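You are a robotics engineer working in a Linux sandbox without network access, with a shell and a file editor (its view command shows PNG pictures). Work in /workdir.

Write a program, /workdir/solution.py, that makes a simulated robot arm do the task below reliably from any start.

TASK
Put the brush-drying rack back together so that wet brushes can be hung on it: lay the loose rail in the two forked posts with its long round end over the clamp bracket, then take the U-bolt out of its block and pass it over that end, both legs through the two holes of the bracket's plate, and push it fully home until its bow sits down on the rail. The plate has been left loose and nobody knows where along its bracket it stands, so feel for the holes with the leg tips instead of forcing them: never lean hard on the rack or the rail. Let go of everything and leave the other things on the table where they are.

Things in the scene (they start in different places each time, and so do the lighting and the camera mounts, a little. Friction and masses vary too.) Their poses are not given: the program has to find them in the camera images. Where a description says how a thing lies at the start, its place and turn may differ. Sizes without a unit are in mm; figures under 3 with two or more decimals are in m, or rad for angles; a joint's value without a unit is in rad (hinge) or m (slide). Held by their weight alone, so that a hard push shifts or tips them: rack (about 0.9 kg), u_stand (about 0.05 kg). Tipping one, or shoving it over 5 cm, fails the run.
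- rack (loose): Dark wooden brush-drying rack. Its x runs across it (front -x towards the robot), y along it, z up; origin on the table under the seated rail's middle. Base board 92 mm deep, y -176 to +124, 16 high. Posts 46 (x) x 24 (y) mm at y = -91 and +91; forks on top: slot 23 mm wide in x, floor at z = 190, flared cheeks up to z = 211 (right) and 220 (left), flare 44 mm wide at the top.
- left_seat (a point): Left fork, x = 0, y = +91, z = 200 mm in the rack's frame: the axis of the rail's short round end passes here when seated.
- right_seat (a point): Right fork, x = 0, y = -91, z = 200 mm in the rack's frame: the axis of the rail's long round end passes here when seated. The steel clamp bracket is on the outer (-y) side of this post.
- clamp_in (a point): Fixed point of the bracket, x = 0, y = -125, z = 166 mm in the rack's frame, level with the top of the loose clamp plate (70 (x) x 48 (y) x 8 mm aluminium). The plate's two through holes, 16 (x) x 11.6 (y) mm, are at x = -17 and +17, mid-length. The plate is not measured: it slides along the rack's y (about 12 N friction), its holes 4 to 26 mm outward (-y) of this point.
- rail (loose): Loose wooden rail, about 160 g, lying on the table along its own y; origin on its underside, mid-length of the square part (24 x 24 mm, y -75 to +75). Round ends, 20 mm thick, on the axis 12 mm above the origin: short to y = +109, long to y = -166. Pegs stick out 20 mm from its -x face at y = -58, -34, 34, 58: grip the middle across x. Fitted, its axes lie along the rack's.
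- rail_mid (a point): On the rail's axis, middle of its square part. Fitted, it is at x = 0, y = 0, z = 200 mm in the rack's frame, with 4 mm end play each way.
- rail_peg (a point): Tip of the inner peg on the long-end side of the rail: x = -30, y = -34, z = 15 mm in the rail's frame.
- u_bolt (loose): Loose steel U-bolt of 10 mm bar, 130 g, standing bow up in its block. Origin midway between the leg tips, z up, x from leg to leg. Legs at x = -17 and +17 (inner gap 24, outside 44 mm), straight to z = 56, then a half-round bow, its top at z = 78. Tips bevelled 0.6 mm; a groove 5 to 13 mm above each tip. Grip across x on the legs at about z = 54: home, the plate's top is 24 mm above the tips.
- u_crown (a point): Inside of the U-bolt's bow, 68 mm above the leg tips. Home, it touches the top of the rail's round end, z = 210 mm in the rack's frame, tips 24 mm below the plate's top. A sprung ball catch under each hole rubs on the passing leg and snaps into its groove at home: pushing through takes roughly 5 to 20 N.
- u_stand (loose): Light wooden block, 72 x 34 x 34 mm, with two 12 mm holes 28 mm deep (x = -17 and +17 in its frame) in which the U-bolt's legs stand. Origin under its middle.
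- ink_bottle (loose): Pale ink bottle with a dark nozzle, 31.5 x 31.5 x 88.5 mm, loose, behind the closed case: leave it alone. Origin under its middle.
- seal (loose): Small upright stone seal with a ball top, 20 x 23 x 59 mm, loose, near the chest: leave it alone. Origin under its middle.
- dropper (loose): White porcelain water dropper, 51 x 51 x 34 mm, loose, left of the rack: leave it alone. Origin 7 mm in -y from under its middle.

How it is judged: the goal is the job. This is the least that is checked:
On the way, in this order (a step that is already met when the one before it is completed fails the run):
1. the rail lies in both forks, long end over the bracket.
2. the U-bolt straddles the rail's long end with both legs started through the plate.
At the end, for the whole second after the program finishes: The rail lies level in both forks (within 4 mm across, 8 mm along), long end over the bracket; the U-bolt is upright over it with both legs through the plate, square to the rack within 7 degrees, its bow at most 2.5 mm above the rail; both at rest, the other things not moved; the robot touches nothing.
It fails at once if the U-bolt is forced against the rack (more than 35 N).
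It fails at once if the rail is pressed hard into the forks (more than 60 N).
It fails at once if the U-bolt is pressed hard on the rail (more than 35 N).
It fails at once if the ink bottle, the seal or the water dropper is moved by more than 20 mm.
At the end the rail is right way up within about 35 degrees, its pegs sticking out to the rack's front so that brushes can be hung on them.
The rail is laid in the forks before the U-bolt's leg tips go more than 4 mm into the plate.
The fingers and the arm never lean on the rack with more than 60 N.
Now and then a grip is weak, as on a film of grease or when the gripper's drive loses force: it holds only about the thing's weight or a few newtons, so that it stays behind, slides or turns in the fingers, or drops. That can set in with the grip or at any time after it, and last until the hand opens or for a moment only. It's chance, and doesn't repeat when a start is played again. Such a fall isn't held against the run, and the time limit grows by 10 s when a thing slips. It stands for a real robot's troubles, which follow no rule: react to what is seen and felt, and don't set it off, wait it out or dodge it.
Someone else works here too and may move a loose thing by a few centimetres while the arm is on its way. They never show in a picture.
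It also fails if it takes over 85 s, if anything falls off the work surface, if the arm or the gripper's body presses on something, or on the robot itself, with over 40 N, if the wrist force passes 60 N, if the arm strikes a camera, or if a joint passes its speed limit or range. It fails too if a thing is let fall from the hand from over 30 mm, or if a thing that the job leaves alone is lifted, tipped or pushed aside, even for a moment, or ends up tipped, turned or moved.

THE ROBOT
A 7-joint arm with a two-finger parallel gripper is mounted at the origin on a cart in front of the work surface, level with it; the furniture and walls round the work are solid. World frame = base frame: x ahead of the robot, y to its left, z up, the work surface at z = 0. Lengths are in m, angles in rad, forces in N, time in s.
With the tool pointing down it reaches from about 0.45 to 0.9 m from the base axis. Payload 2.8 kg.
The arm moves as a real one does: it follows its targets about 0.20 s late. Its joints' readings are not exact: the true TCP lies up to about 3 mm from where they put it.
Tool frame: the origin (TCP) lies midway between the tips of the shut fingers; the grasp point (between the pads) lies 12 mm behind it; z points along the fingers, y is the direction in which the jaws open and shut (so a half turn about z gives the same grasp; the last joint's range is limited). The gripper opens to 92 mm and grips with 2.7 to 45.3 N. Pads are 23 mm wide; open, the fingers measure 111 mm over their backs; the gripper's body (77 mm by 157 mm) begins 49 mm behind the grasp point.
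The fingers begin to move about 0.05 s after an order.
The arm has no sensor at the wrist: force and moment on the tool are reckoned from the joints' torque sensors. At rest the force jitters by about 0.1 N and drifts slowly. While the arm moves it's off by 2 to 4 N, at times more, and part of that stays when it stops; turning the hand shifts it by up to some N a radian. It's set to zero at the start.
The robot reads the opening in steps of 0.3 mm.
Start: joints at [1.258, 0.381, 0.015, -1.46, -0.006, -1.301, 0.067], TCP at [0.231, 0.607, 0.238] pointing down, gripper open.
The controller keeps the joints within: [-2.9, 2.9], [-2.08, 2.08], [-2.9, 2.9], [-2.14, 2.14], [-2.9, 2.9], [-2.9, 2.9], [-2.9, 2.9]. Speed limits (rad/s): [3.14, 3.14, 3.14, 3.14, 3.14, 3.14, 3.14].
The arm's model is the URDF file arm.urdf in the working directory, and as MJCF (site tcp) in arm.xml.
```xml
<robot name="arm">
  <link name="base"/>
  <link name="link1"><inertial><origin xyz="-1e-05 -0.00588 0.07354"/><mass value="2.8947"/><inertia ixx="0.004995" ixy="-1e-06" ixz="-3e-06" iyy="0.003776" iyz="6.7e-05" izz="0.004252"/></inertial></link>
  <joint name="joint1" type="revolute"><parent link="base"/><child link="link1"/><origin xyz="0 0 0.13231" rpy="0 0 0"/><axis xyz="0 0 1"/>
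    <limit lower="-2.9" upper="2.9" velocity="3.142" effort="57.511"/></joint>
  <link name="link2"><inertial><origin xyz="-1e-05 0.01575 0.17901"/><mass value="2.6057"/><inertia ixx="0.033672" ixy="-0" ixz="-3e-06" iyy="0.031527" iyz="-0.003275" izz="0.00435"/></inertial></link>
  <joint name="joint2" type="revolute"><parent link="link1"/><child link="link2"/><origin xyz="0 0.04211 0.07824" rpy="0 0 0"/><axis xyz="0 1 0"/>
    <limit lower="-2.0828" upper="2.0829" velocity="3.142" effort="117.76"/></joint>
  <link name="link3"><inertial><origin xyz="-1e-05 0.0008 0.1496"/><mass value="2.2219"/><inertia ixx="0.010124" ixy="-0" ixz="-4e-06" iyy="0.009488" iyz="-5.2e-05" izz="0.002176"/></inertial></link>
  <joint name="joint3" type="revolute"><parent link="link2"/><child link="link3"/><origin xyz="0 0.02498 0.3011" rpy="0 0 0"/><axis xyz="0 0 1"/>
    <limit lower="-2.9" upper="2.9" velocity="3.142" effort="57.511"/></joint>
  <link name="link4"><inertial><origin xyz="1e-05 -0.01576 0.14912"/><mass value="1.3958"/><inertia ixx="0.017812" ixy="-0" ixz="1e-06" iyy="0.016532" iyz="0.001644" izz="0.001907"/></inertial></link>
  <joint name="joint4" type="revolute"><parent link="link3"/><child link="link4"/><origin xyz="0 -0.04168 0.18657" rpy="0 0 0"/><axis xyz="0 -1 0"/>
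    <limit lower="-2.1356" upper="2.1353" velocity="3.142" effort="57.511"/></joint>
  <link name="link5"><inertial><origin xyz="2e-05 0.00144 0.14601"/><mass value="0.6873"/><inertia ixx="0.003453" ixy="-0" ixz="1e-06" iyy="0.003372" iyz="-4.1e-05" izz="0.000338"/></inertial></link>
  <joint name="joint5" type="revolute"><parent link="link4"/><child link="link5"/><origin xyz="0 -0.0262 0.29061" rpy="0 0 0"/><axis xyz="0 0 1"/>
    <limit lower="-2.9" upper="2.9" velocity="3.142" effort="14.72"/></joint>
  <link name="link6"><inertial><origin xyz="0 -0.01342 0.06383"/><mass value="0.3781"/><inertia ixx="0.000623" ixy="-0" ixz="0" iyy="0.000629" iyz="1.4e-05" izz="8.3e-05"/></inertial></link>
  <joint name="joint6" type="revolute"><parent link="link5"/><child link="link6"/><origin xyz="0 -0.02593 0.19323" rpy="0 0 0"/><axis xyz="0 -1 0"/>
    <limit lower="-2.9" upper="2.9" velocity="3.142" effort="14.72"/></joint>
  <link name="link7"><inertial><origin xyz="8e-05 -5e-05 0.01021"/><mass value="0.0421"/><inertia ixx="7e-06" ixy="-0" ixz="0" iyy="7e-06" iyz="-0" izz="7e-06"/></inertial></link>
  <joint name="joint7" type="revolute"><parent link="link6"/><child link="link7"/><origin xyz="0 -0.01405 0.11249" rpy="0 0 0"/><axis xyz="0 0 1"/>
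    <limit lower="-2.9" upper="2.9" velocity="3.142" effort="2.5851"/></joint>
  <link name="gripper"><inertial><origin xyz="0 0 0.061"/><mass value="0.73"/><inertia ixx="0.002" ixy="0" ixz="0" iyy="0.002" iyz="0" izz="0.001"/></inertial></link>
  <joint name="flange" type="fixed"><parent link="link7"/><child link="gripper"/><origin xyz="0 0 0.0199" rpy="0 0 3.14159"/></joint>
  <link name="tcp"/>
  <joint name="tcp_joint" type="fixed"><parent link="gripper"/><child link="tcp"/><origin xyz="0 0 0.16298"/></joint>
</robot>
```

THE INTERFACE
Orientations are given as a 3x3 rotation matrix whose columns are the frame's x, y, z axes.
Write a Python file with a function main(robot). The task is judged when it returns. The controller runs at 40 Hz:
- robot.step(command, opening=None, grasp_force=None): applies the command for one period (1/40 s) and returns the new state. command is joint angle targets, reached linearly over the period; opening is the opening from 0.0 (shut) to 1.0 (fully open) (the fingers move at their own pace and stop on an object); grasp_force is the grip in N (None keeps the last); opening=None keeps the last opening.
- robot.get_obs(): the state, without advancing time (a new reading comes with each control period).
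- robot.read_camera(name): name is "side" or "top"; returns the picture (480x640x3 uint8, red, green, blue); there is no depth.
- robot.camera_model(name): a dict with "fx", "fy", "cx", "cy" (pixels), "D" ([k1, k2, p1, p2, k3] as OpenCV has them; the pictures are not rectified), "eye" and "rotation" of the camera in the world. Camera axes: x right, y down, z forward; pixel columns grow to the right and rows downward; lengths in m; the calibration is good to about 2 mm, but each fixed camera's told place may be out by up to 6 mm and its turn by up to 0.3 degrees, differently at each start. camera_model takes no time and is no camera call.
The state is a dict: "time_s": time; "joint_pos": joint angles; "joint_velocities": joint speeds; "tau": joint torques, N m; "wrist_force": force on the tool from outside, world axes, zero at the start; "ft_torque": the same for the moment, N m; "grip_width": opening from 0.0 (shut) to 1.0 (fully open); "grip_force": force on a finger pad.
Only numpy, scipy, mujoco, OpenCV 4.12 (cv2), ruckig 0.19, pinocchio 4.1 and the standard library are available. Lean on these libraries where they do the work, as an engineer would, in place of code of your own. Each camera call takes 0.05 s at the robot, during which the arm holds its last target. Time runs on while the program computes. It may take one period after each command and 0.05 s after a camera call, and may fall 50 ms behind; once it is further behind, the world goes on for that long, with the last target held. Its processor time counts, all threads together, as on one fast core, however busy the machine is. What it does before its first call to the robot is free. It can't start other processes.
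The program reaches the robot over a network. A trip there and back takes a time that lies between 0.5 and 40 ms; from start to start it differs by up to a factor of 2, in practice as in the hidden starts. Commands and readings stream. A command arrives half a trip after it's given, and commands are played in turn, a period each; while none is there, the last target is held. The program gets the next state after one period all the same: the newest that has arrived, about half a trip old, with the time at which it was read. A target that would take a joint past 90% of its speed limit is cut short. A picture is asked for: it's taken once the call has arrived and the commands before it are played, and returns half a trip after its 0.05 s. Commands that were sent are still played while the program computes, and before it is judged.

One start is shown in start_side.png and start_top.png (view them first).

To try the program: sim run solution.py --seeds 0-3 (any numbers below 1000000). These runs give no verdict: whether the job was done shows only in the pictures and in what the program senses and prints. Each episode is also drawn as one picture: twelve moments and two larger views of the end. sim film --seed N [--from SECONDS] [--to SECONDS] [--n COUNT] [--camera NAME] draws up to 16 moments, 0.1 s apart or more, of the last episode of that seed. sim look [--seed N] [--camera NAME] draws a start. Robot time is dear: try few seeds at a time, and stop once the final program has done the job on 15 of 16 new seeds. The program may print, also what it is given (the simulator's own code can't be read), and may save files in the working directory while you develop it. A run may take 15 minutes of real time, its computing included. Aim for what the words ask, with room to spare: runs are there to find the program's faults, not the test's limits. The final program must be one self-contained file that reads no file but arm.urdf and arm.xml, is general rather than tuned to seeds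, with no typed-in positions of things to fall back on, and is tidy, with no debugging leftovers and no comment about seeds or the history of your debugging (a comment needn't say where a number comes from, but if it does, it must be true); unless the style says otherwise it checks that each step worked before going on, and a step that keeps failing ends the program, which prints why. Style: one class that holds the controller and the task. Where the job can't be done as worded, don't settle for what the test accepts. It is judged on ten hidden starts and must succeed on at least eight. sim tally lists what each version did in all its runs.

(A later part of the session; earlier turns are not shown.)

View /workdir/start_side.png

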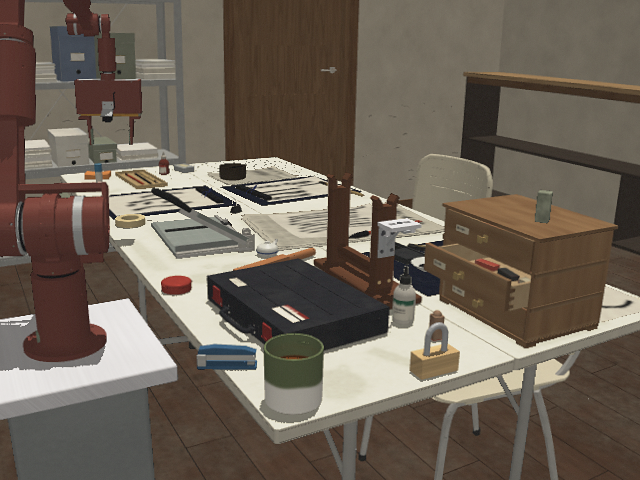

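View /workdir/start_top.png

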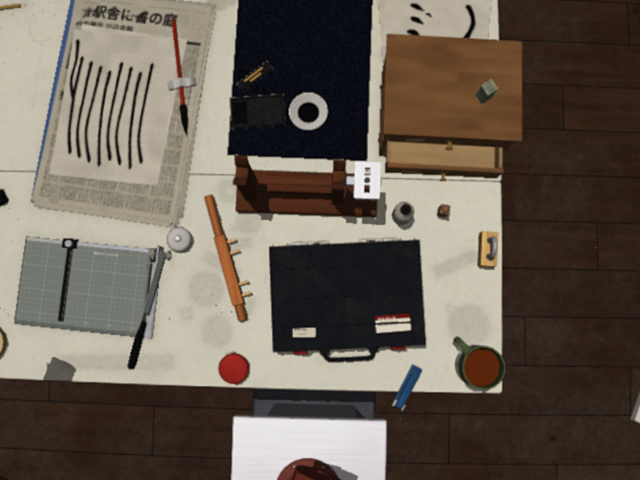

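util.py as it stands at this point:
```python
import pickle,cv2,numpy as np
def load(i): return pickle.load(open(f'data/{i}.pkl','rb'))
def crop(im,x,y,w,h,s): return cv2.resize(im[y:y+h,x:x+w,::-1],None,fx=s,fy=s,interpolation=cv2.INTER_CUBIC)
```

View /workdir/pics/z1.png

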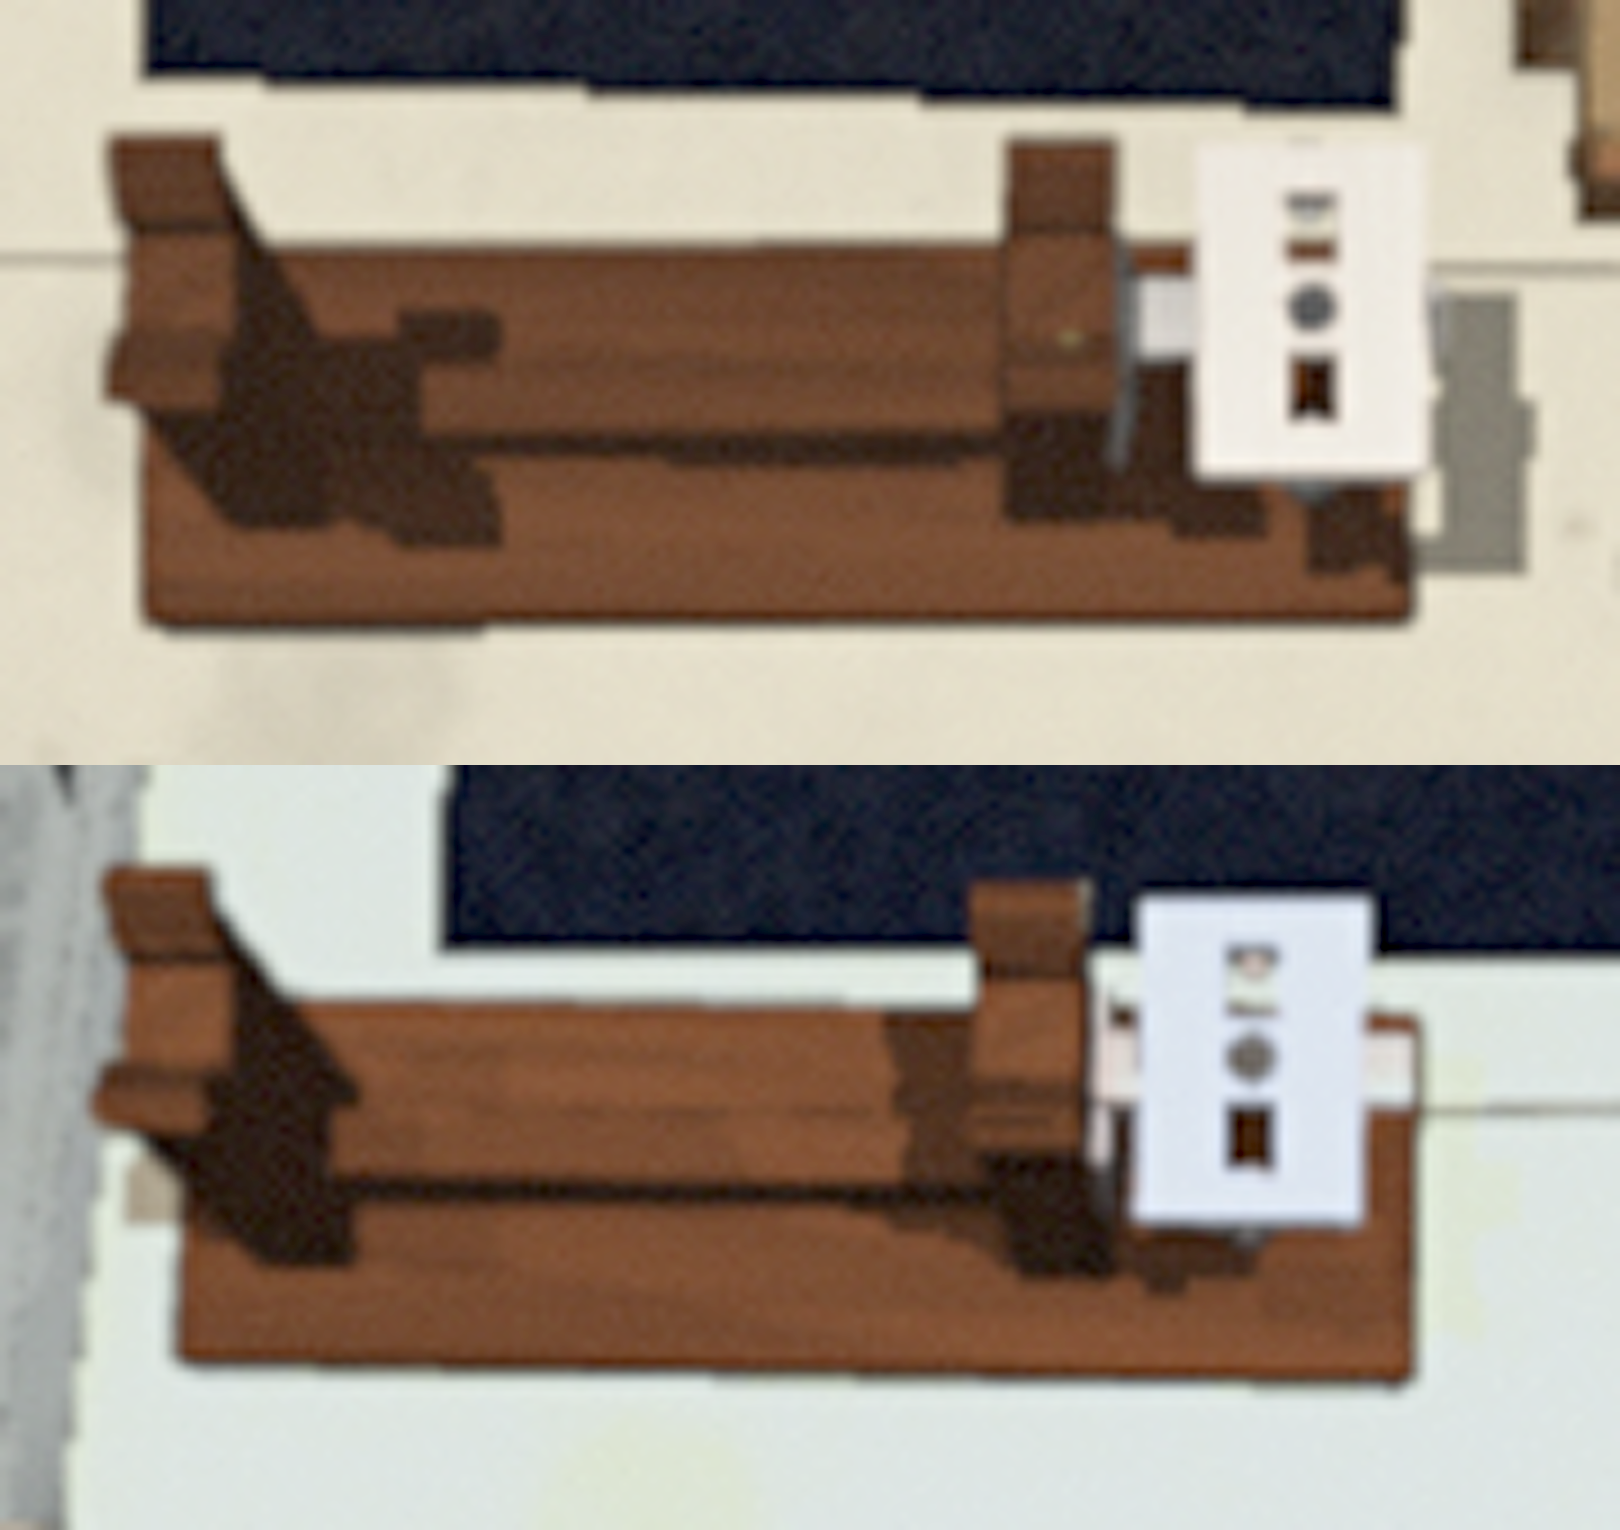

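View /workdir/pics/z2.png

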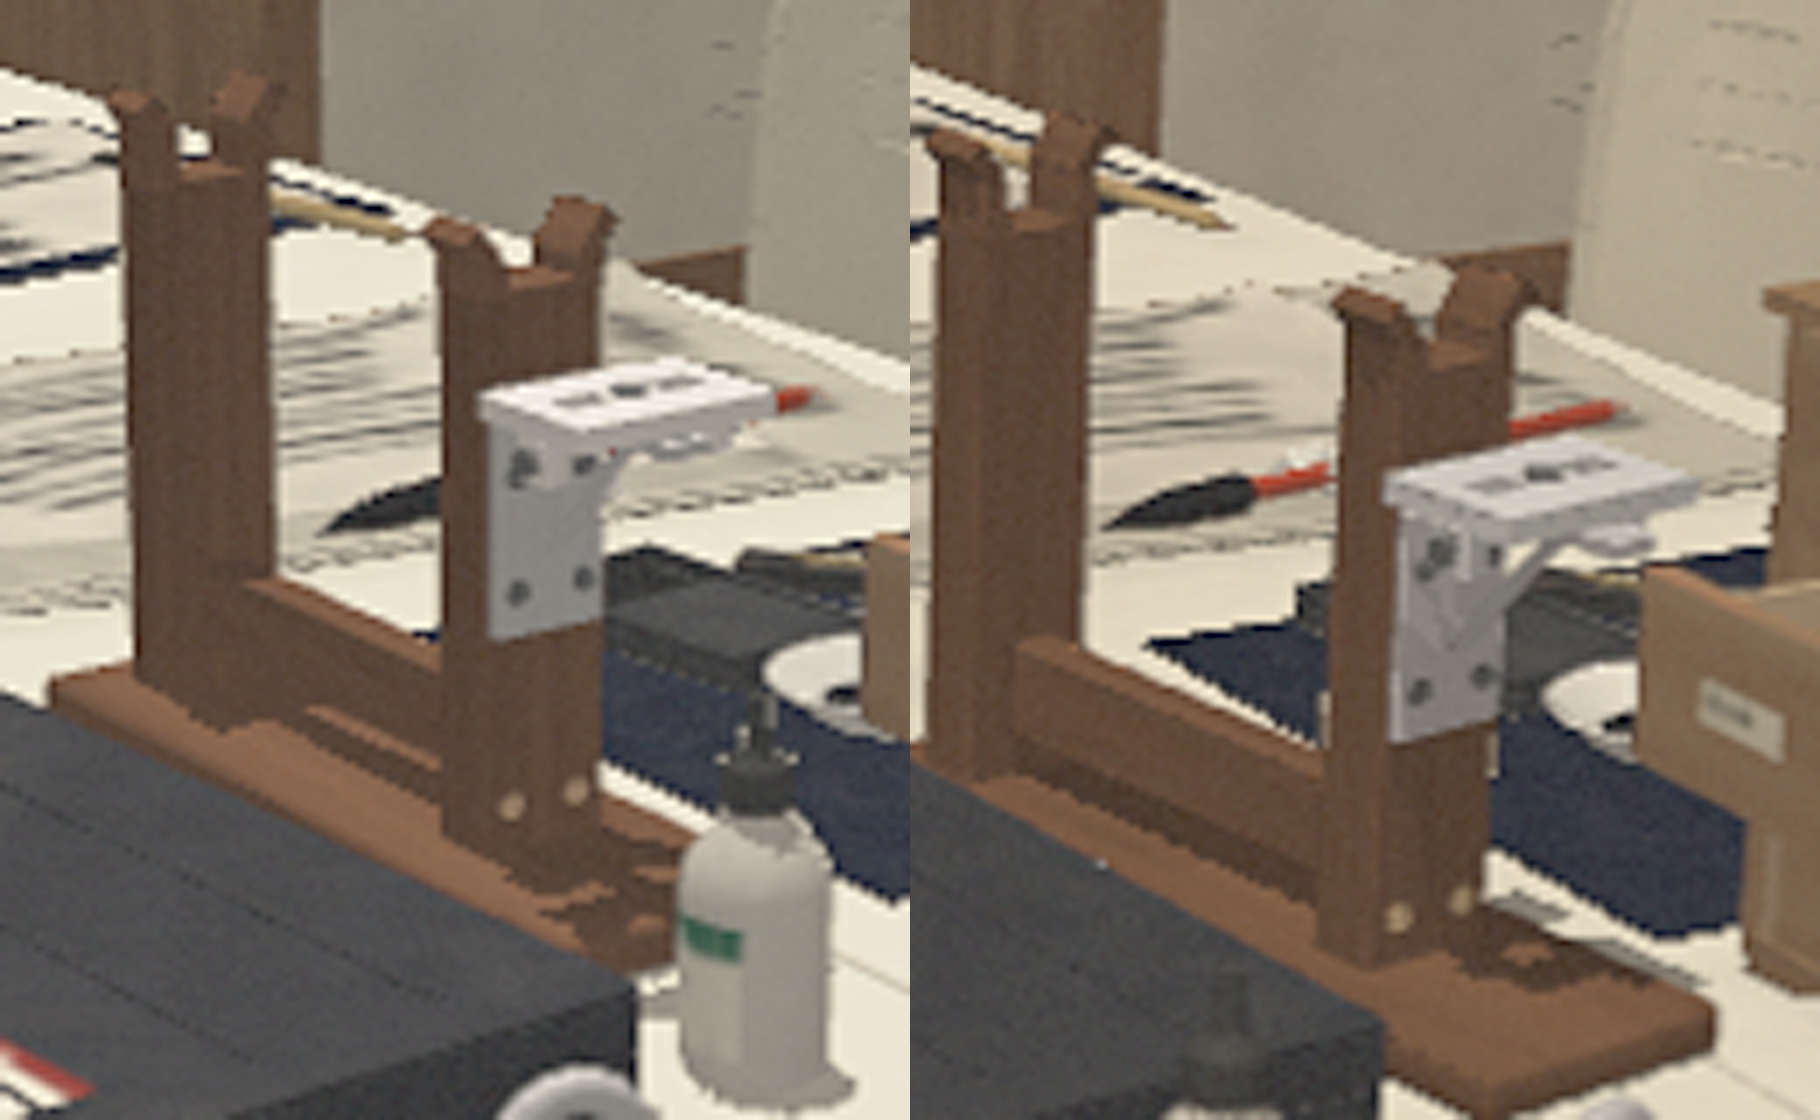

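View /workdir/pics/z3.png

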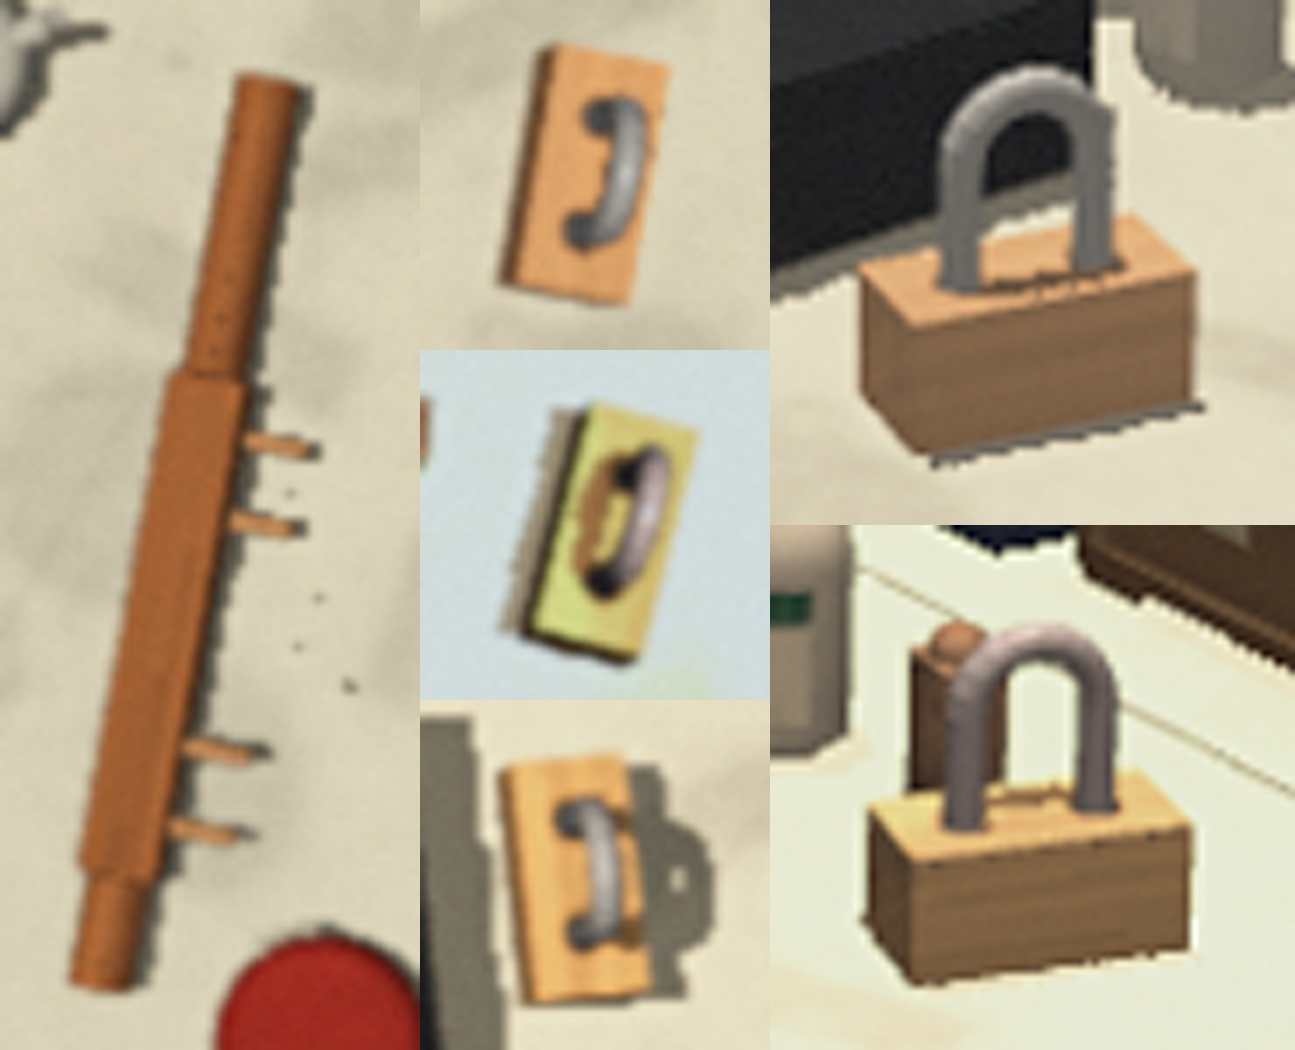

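```bash
cd /workdir; cat > probe.py <<'E'
import numpy as np, cv2, pickle, mujoco
from scipy.spatial.transform import Rotation as Ro
m=mujoco.MjModel.from_xml_path('arm.xml'); d=mujoco.MjData(m)
def fk(q):
    d.qpos[:]=q; mujoco.mj_kinematics(m,d); mujoco.mj_comPos(m,d)
    return d.site_xpos[0].copy(), d.site_xmat[0].reshape(3,3).copy()
def ik(p,R,q):
    q=q.copy()
    for i in range(100):
        a,A=fk(q); e=np.r_[p-a,Ro.from_matrix(R@A.T).as_rotvec()]
        J=np.zeros((6,7)); mujoco.mj_jacSite(m,d,J[:3],J[3:],0); J[:,2]=0
        s=J.T@np.linalg.solve(J@J.T+1e-5*np.eye(6),e); q+=s*min(1,.3/abs(s).max())
        if abs(e).max()<1e-6: break
    return q
def down(y): return Ro.from_euler('z',y).as_matrix()@np.diag([1,-1,-1.])
def main(robot):
    q=robot.get_obs()['joint_pos']; print(fk(q)); L=[];S=[]
    def shot(): S.append(dict(top=robot.read_camera('top'),side=robot.read_camera('side'),obs=robot.get_obs(),top_m=robot.camera_model('top'),side_m=robot.camera_model('side')))
    shot()
    for p,y,o in [((.43,.22,.25),np.pi,1),((.43,.22,.09),np.pi,.7),((.5,.15,.33),np.pi/2,.26),((.65,.05,.29),np.pi/2,.26),((.65,-.09,.29),np.pi/2,.48),((.5,-.33,.29),np.pi/2,1),((.5,-.33,.13),np.pi/2,1),((.45,-.36,.25),np.pi,0)]:
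        q1=ik(np.array(p),down(y),q); print(q1.round(2)); n=60
        for i in range(n+20):
            s=min(1,(i+1)/n); s=s**3*(10-15*s+6*s*s); c=q+(q1-q)*s
            L.append((c,robot.step(c,o)))
        q=q1; shot()
    pickle.dump((L,S),open('data/probe.pkl','wb'))
E
sim run probe.py --seeds 0; python - <<'E'
from util import *
L,S=load('probe')
cv2.imwrite('pics/a.png',np.vstack([np.hstack([s['top'][...,::-1] for s in S[i*3:i*3+3]]) for i in range(3)]))
cv2.imwrite('pics/b.png',np.vstack([np.hstack([s['side'][...,::-1] for s in S[i*3:i*3+3]]) for i in range(3)]))
from probe import fk
np.set_printoptions(precision=2,suppress=True,linewidth=200)
for i in list(range(80,240,5))+list(range(79,640,80)):
    c,o=L[i]; print(i,round(o['time_s'],3),(fk(o['joint_pos'])[0]-fk(c)[0])*1e3,o['wrist_force'],o['ft_torque'],round(o['grip_width'],3),(o['joint_pos']-c)*1e3)
E
```

View /workdir/pics/a.png

View /workdir/pics/b.png

```text
seed 0: ran (18.85 s)
  peaks (forces smoothed over 0.04 s; joint_speed as a share of its limit): {'wrist_N': 2.39, 'joint_speed': 0.91}
  printed:
    (array([0.23001991, 0.60805572, 0.23642834]), array([[ 0.35642893,  0.93431248, -0.0043138 ],
           [ 0.93431725, -0.35643854, -0.00168588],
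           [-0.00311274, -0.00342956, -0.99998927]]))
    [ 0.54  0.04  0.02 -1.85 -0.   -1.25 -2.58]
    [ 0.54  0.21  0.02 -2.03 -0.   -0.9  -2.58]
    [ 0.35  0.08  0.02 -1.63 -0.   -1.42 -1.2 ]
    [ 0.13  0.36  0.02 -1.38 -0.01 -1.4  -1.43]
    [-0.09  0.37  0.02 -1.37 -0.01 -1.41 -1.64]
    [-0.53  0.25  0.02 -1.52 -0.   -1.37 -2.08]
    [-0.53  0.37  0.02 -1.72 -0.01 -1.05 -2.08]
    [-0.62  0.23  0.02 -1.64 -0.   -1.28 -3.74]
seed 0 drawn, picture: /workdir/pics/film_17_0.png
1 run
80 2.35 [-1.05  2.42  0.06] [-6.46 -5.46 -1.38] [-0.88  1.11 -0.22] 1.0 [ 2.39  0.22  2.92  0.4   0.21 -0.69 -0.17]
85 2.475 [-1.43  2.61  1.46] [-6.61 -5.63 -1.2 ] [-0.9   1.13 -0.22] 0.903 [ 3.18 -1.39  2.9   1.76  0.21 -3.36 -0.21]
90 2.6 [-1.72  1.19  7.24] [-6.07 -5.59 -1.02] [-0.91  1.04 -0.2 ] 0.72 [  1.76  -7.63   2.04   7.82   0.37 -14.8   -0.34]
95 2.725 [-2.31 -0.27 17.3 ] [-6.55 -5.85 -0.8 ] [-0.97  1.13 -0.22] 0.703 [  0.68 -18.77   1.02  18.13   0.65 -33.96  -0.6 ]
100 2.85 [-2.73 -1.08 27.27] [-6.55 -6.54  0.06] [-1.09  1.14 -0.21] 0.699 [ -0.   -28.81   0.5   29.61   1.1  -55.84  -1.  ]
105 2.975 [-2.4  -1.06 35.58] [-6.04 -4.8  -0.24] [-0.79  1.05 -0.22] 0.699 [ -0.36 -37.07   0.29  39.74   1.66 -75.31  -1.31]
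110 3.1 [-1.18 -0.4  40.84] [-6.07 -5.52  0.05] [-0.98  1.08 -0.2 ] 0.699 [ -0.54 -42.58   0.24  46.5    1.95 -88.43  -1.39]
115 3.225 [ 0.57  0.53 41.97] [-6.44 -6.05  1.34] [-1.07  1.15 -0.22] 0.699 [ -0.73 -44.24   0.22  48.54   2.   -92.52  -1.42]
120 3.35 [ 2.08  1.34 38.59] [-6.66 -6.4  -0.08] [-1.07  1.15 -0.22] 0.699 [ -0.86 -41.26   0.25  45.38   1.93 -86.78  -1.34]
125 3.475 [ 2.74  1.63 31.41] [-6.89 -5.13  0.07] [-0.91  1.21 -0.24] 0.699 [ -1.   -34.09   0.26  37.53   1.78 -72.21  -1.21]
130 3.6 [ 2.39  1.34 21.91] [-6.7  -6.24 -1.42] [-1.05  1.14 -0.21] 0.699 [ -1.07 -24.09   0.28  26.52   1.56 -51.57  -1.01]
135 3.725 [ 1.55  0.68 12.24] [-6.47 -5.71 -1.15] [-0.94  1.09 -0.22] 0.699 [ -1.1  -13.57   0.27  14.95   0.93 -29.34  -0.59]
140 3.85 [0.75 0.09 4.97] [-6.75 -6.32  0.13] [-1.1   1.18 -0.23] 0.699 [ -1.11  -5.53   0.26   6.11   0.47 -12.11  -0.3 ]
145 3.975 [ 0.48 -0.27  1.74] [-6.87 -5.46 -0.26] [-0.92  1.19 -0.24] 0.699 [-1.1  -1.95  0.03  2.13  0.21 -4.03 -0.14]
150 4.1 [ 0.41 -0.37  0.66] [-6.9  -4.81 -0.05] [-0.83  1.2  -0.25] 0.699 [-1.09 -0.77 -0.05  0.78  0.1  -1.2  -0.08]
155 4.225 [ 0.32 -0.33  0.3 ] [-6.37 -4.76  0.01] [-0.82  1.11 -0.23] 0.699 [-0.92 -0.37 -0.04  0.32  0.05 -0.32 -0.05]
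160 4.525 [ 0.06 -0.05  0.04] [-6.46 -5.16 -0.33] [-0.89  1.12 -0.23] 0.699 [-0.13 -0.06 -0.04  0.03  0.05  0.04 -0.1 ]
165 4.65 [-1.04  0.25 -1.79] [-6.57 -5.2  -0.43] [-0.89  1.15 -0.23] 0.606 [  1.6    1.05  -0.05  -3.39   0.03   4.51 -11.59]
170 4.775 [-5.87  1.28 -9.79] [-6.39 -5.6  -0.46] [-0.94  1.11 -0.22] 0.315 [  8.63   5.79  -0.06 -18.3   -0.1   23.18 -56.91]
175 4.9 [-13.88   3.14 -23.62] [-6.88 -5.16 -1.29] [-0.85  1.18 -0.22] 0.263 [  20.23   14.94   -0.03  -42.02   -0.28   50.87 -131.99]
180 5.025 [-20.07   6.75 -38.5 ] [-6.93 -5.15 -0.54] [-0.89  1.19 -0.2 ] 0.26 [  32.33   23.66   -0.01  -66.91   -0.65   83.75 -218.16]
185 5.15 [-23.63  11.4  -52.65] [-8.3  -4.46 -0.67] [-0.75  1.35 -0.2 ] 0.26 [  42.94   30.92   -0.02  -89.22   -1.1   113.11 -295.01]
190 5.275 [-23.18  16.35 -63.17] [-6.79 -3.26 -1.63] [-0.49  1.14 -0.15] 0.26 [  49.98   35.65   -0.03 -104.     -1.59  132.95 -346.45]
195 5.4 [-18.23  20.56 -67.66] [-6.34 -2.62 -2.08] [-0.46  1.   -0.05] 0.26 [  52.08   36.97   -0.05 -108.48   -2.1   142.7  -362.52]
200 5.525 [-11.87  21.89 -64.79] [-5.09 -1.74  0.05] [-0.28  0.88 -0.02] 0.26 [  48.91   34.69   -0.07 -101.68   -2.53  135.71 -339.56]
205 5.65 [ -6.08  19.59 -54.91] [-4.76 -0.96 -0.1 ] [-0.16  0.8   0.01] 0.26 [  40.57   29.11   -0.09  -84.9    -2.84  113.96 -278.99]
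210 5.775 [ -1.65  13.5  -40.11] [-3.82 -0.11 -0.97] [ 0.03  0.61 -0.01] 0.26 [  26.59   21.38   -0.09  -61.27   -2.61   83.12 -198.09]
215 5.9 [  0.72   5.21 -23.96] [-3.81 -1.33  0.24] [-0.16  0.66  0.07] 0.26 [  14.22   13.21   -4.06  -36.1    -2.66   49.69 -111.48]
220 6.025 [  0.86  -0.03 -11.44] [-3.15  1.11 -0.58] [ 0.17  0.5  -0.02] 0.26 [  4.92   6.91  -4.4  -16.67  -2.29  21.88 -43.96]
225 6.15 [ 0.65 -2.17 -5.44] [-1.89  0.75 -0.66] [ 0.14  0.3  -0.02] 0.26 [  0.79   3.89  -4.33  -7.36  -1.61   8.5  -13.29]
230 6.275 [ 0.39 -1.71 -2.56] [-1.84  0.19 -1.27] [0.02 0.25 0.01] 0.26 [-0.21  2.09 -2.67 -3.19 -0.91  3.25 -3.23]
235 6.4 [-0.09  0.9  -1.25] [-1.72  0.04 -0.54] [-0.    0.28  0.03] 0.26 [ 1.08  1.1   0.84 -1.43 -0.41  1.7  -0.37]
79 2.158 [-0.04  0.32  0.15] [-5.94 -4.66 -1.82] [-0.73  1.   -0.21] 1.0 [ 0.36  0.82  0.14  1.21  0.2  -1.58  0.53]
159 4.325 [ 0.22 -0.22  0.17] [-6.49 -4.89 -0.42] [-0.83  1.11 -0.23] 0.699 [-0.6  -0.23 -0.04  0.16  0.04 -0.08 -0.04]
239 6.5 [-0.52  2.37 -0.65] [-2.47  0.37 -0.09] [0.03 0.41 0.03] 0.26 [ 3.44  0.54  1.19 -0.74  0.02  1.08  0.16]
319 8.675 [-0.02  0.04  0.23] [-2.98  0.12  0.2 ] [0.02 0.53 0.03] 0.26 [ 0.62 -0.38 -0.65 -0.08  0.04  0.28 -0.11]
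399 10.842 [-0.01  0.37  0.01] [-2.32  1.1   0.13] [ 0.19  0.42 -0.02] 0.481 [ 0.56 -0.01  0.18 -0.02 -0.35 -0.27  0.05]
479 13.017 [ 1.4   1.96 -0.07] [-1.4  -0.19 -0.33] [-0.03  0.24  0.04] 1.0 [ 1.71  0.11  2.25  0.14  0.39 -0.35 -0.21]
559 15.192 [ 0.05 -0.11  0.19] [-2.38  0.01  0.18] [0.   0.44 0.02] 1.0 [-0.23 -0.2   0.11  0.18 -0.   -0.06 -0.02]
639 17.358 [ 1.63  0.49 -3.55] [-5.39 -2.24 -1.09] [-0.35  0.88 -0.01] 0.003 [  2.7    4.14  -0.35  -2.54  -0.12   6.57 841.76]
```

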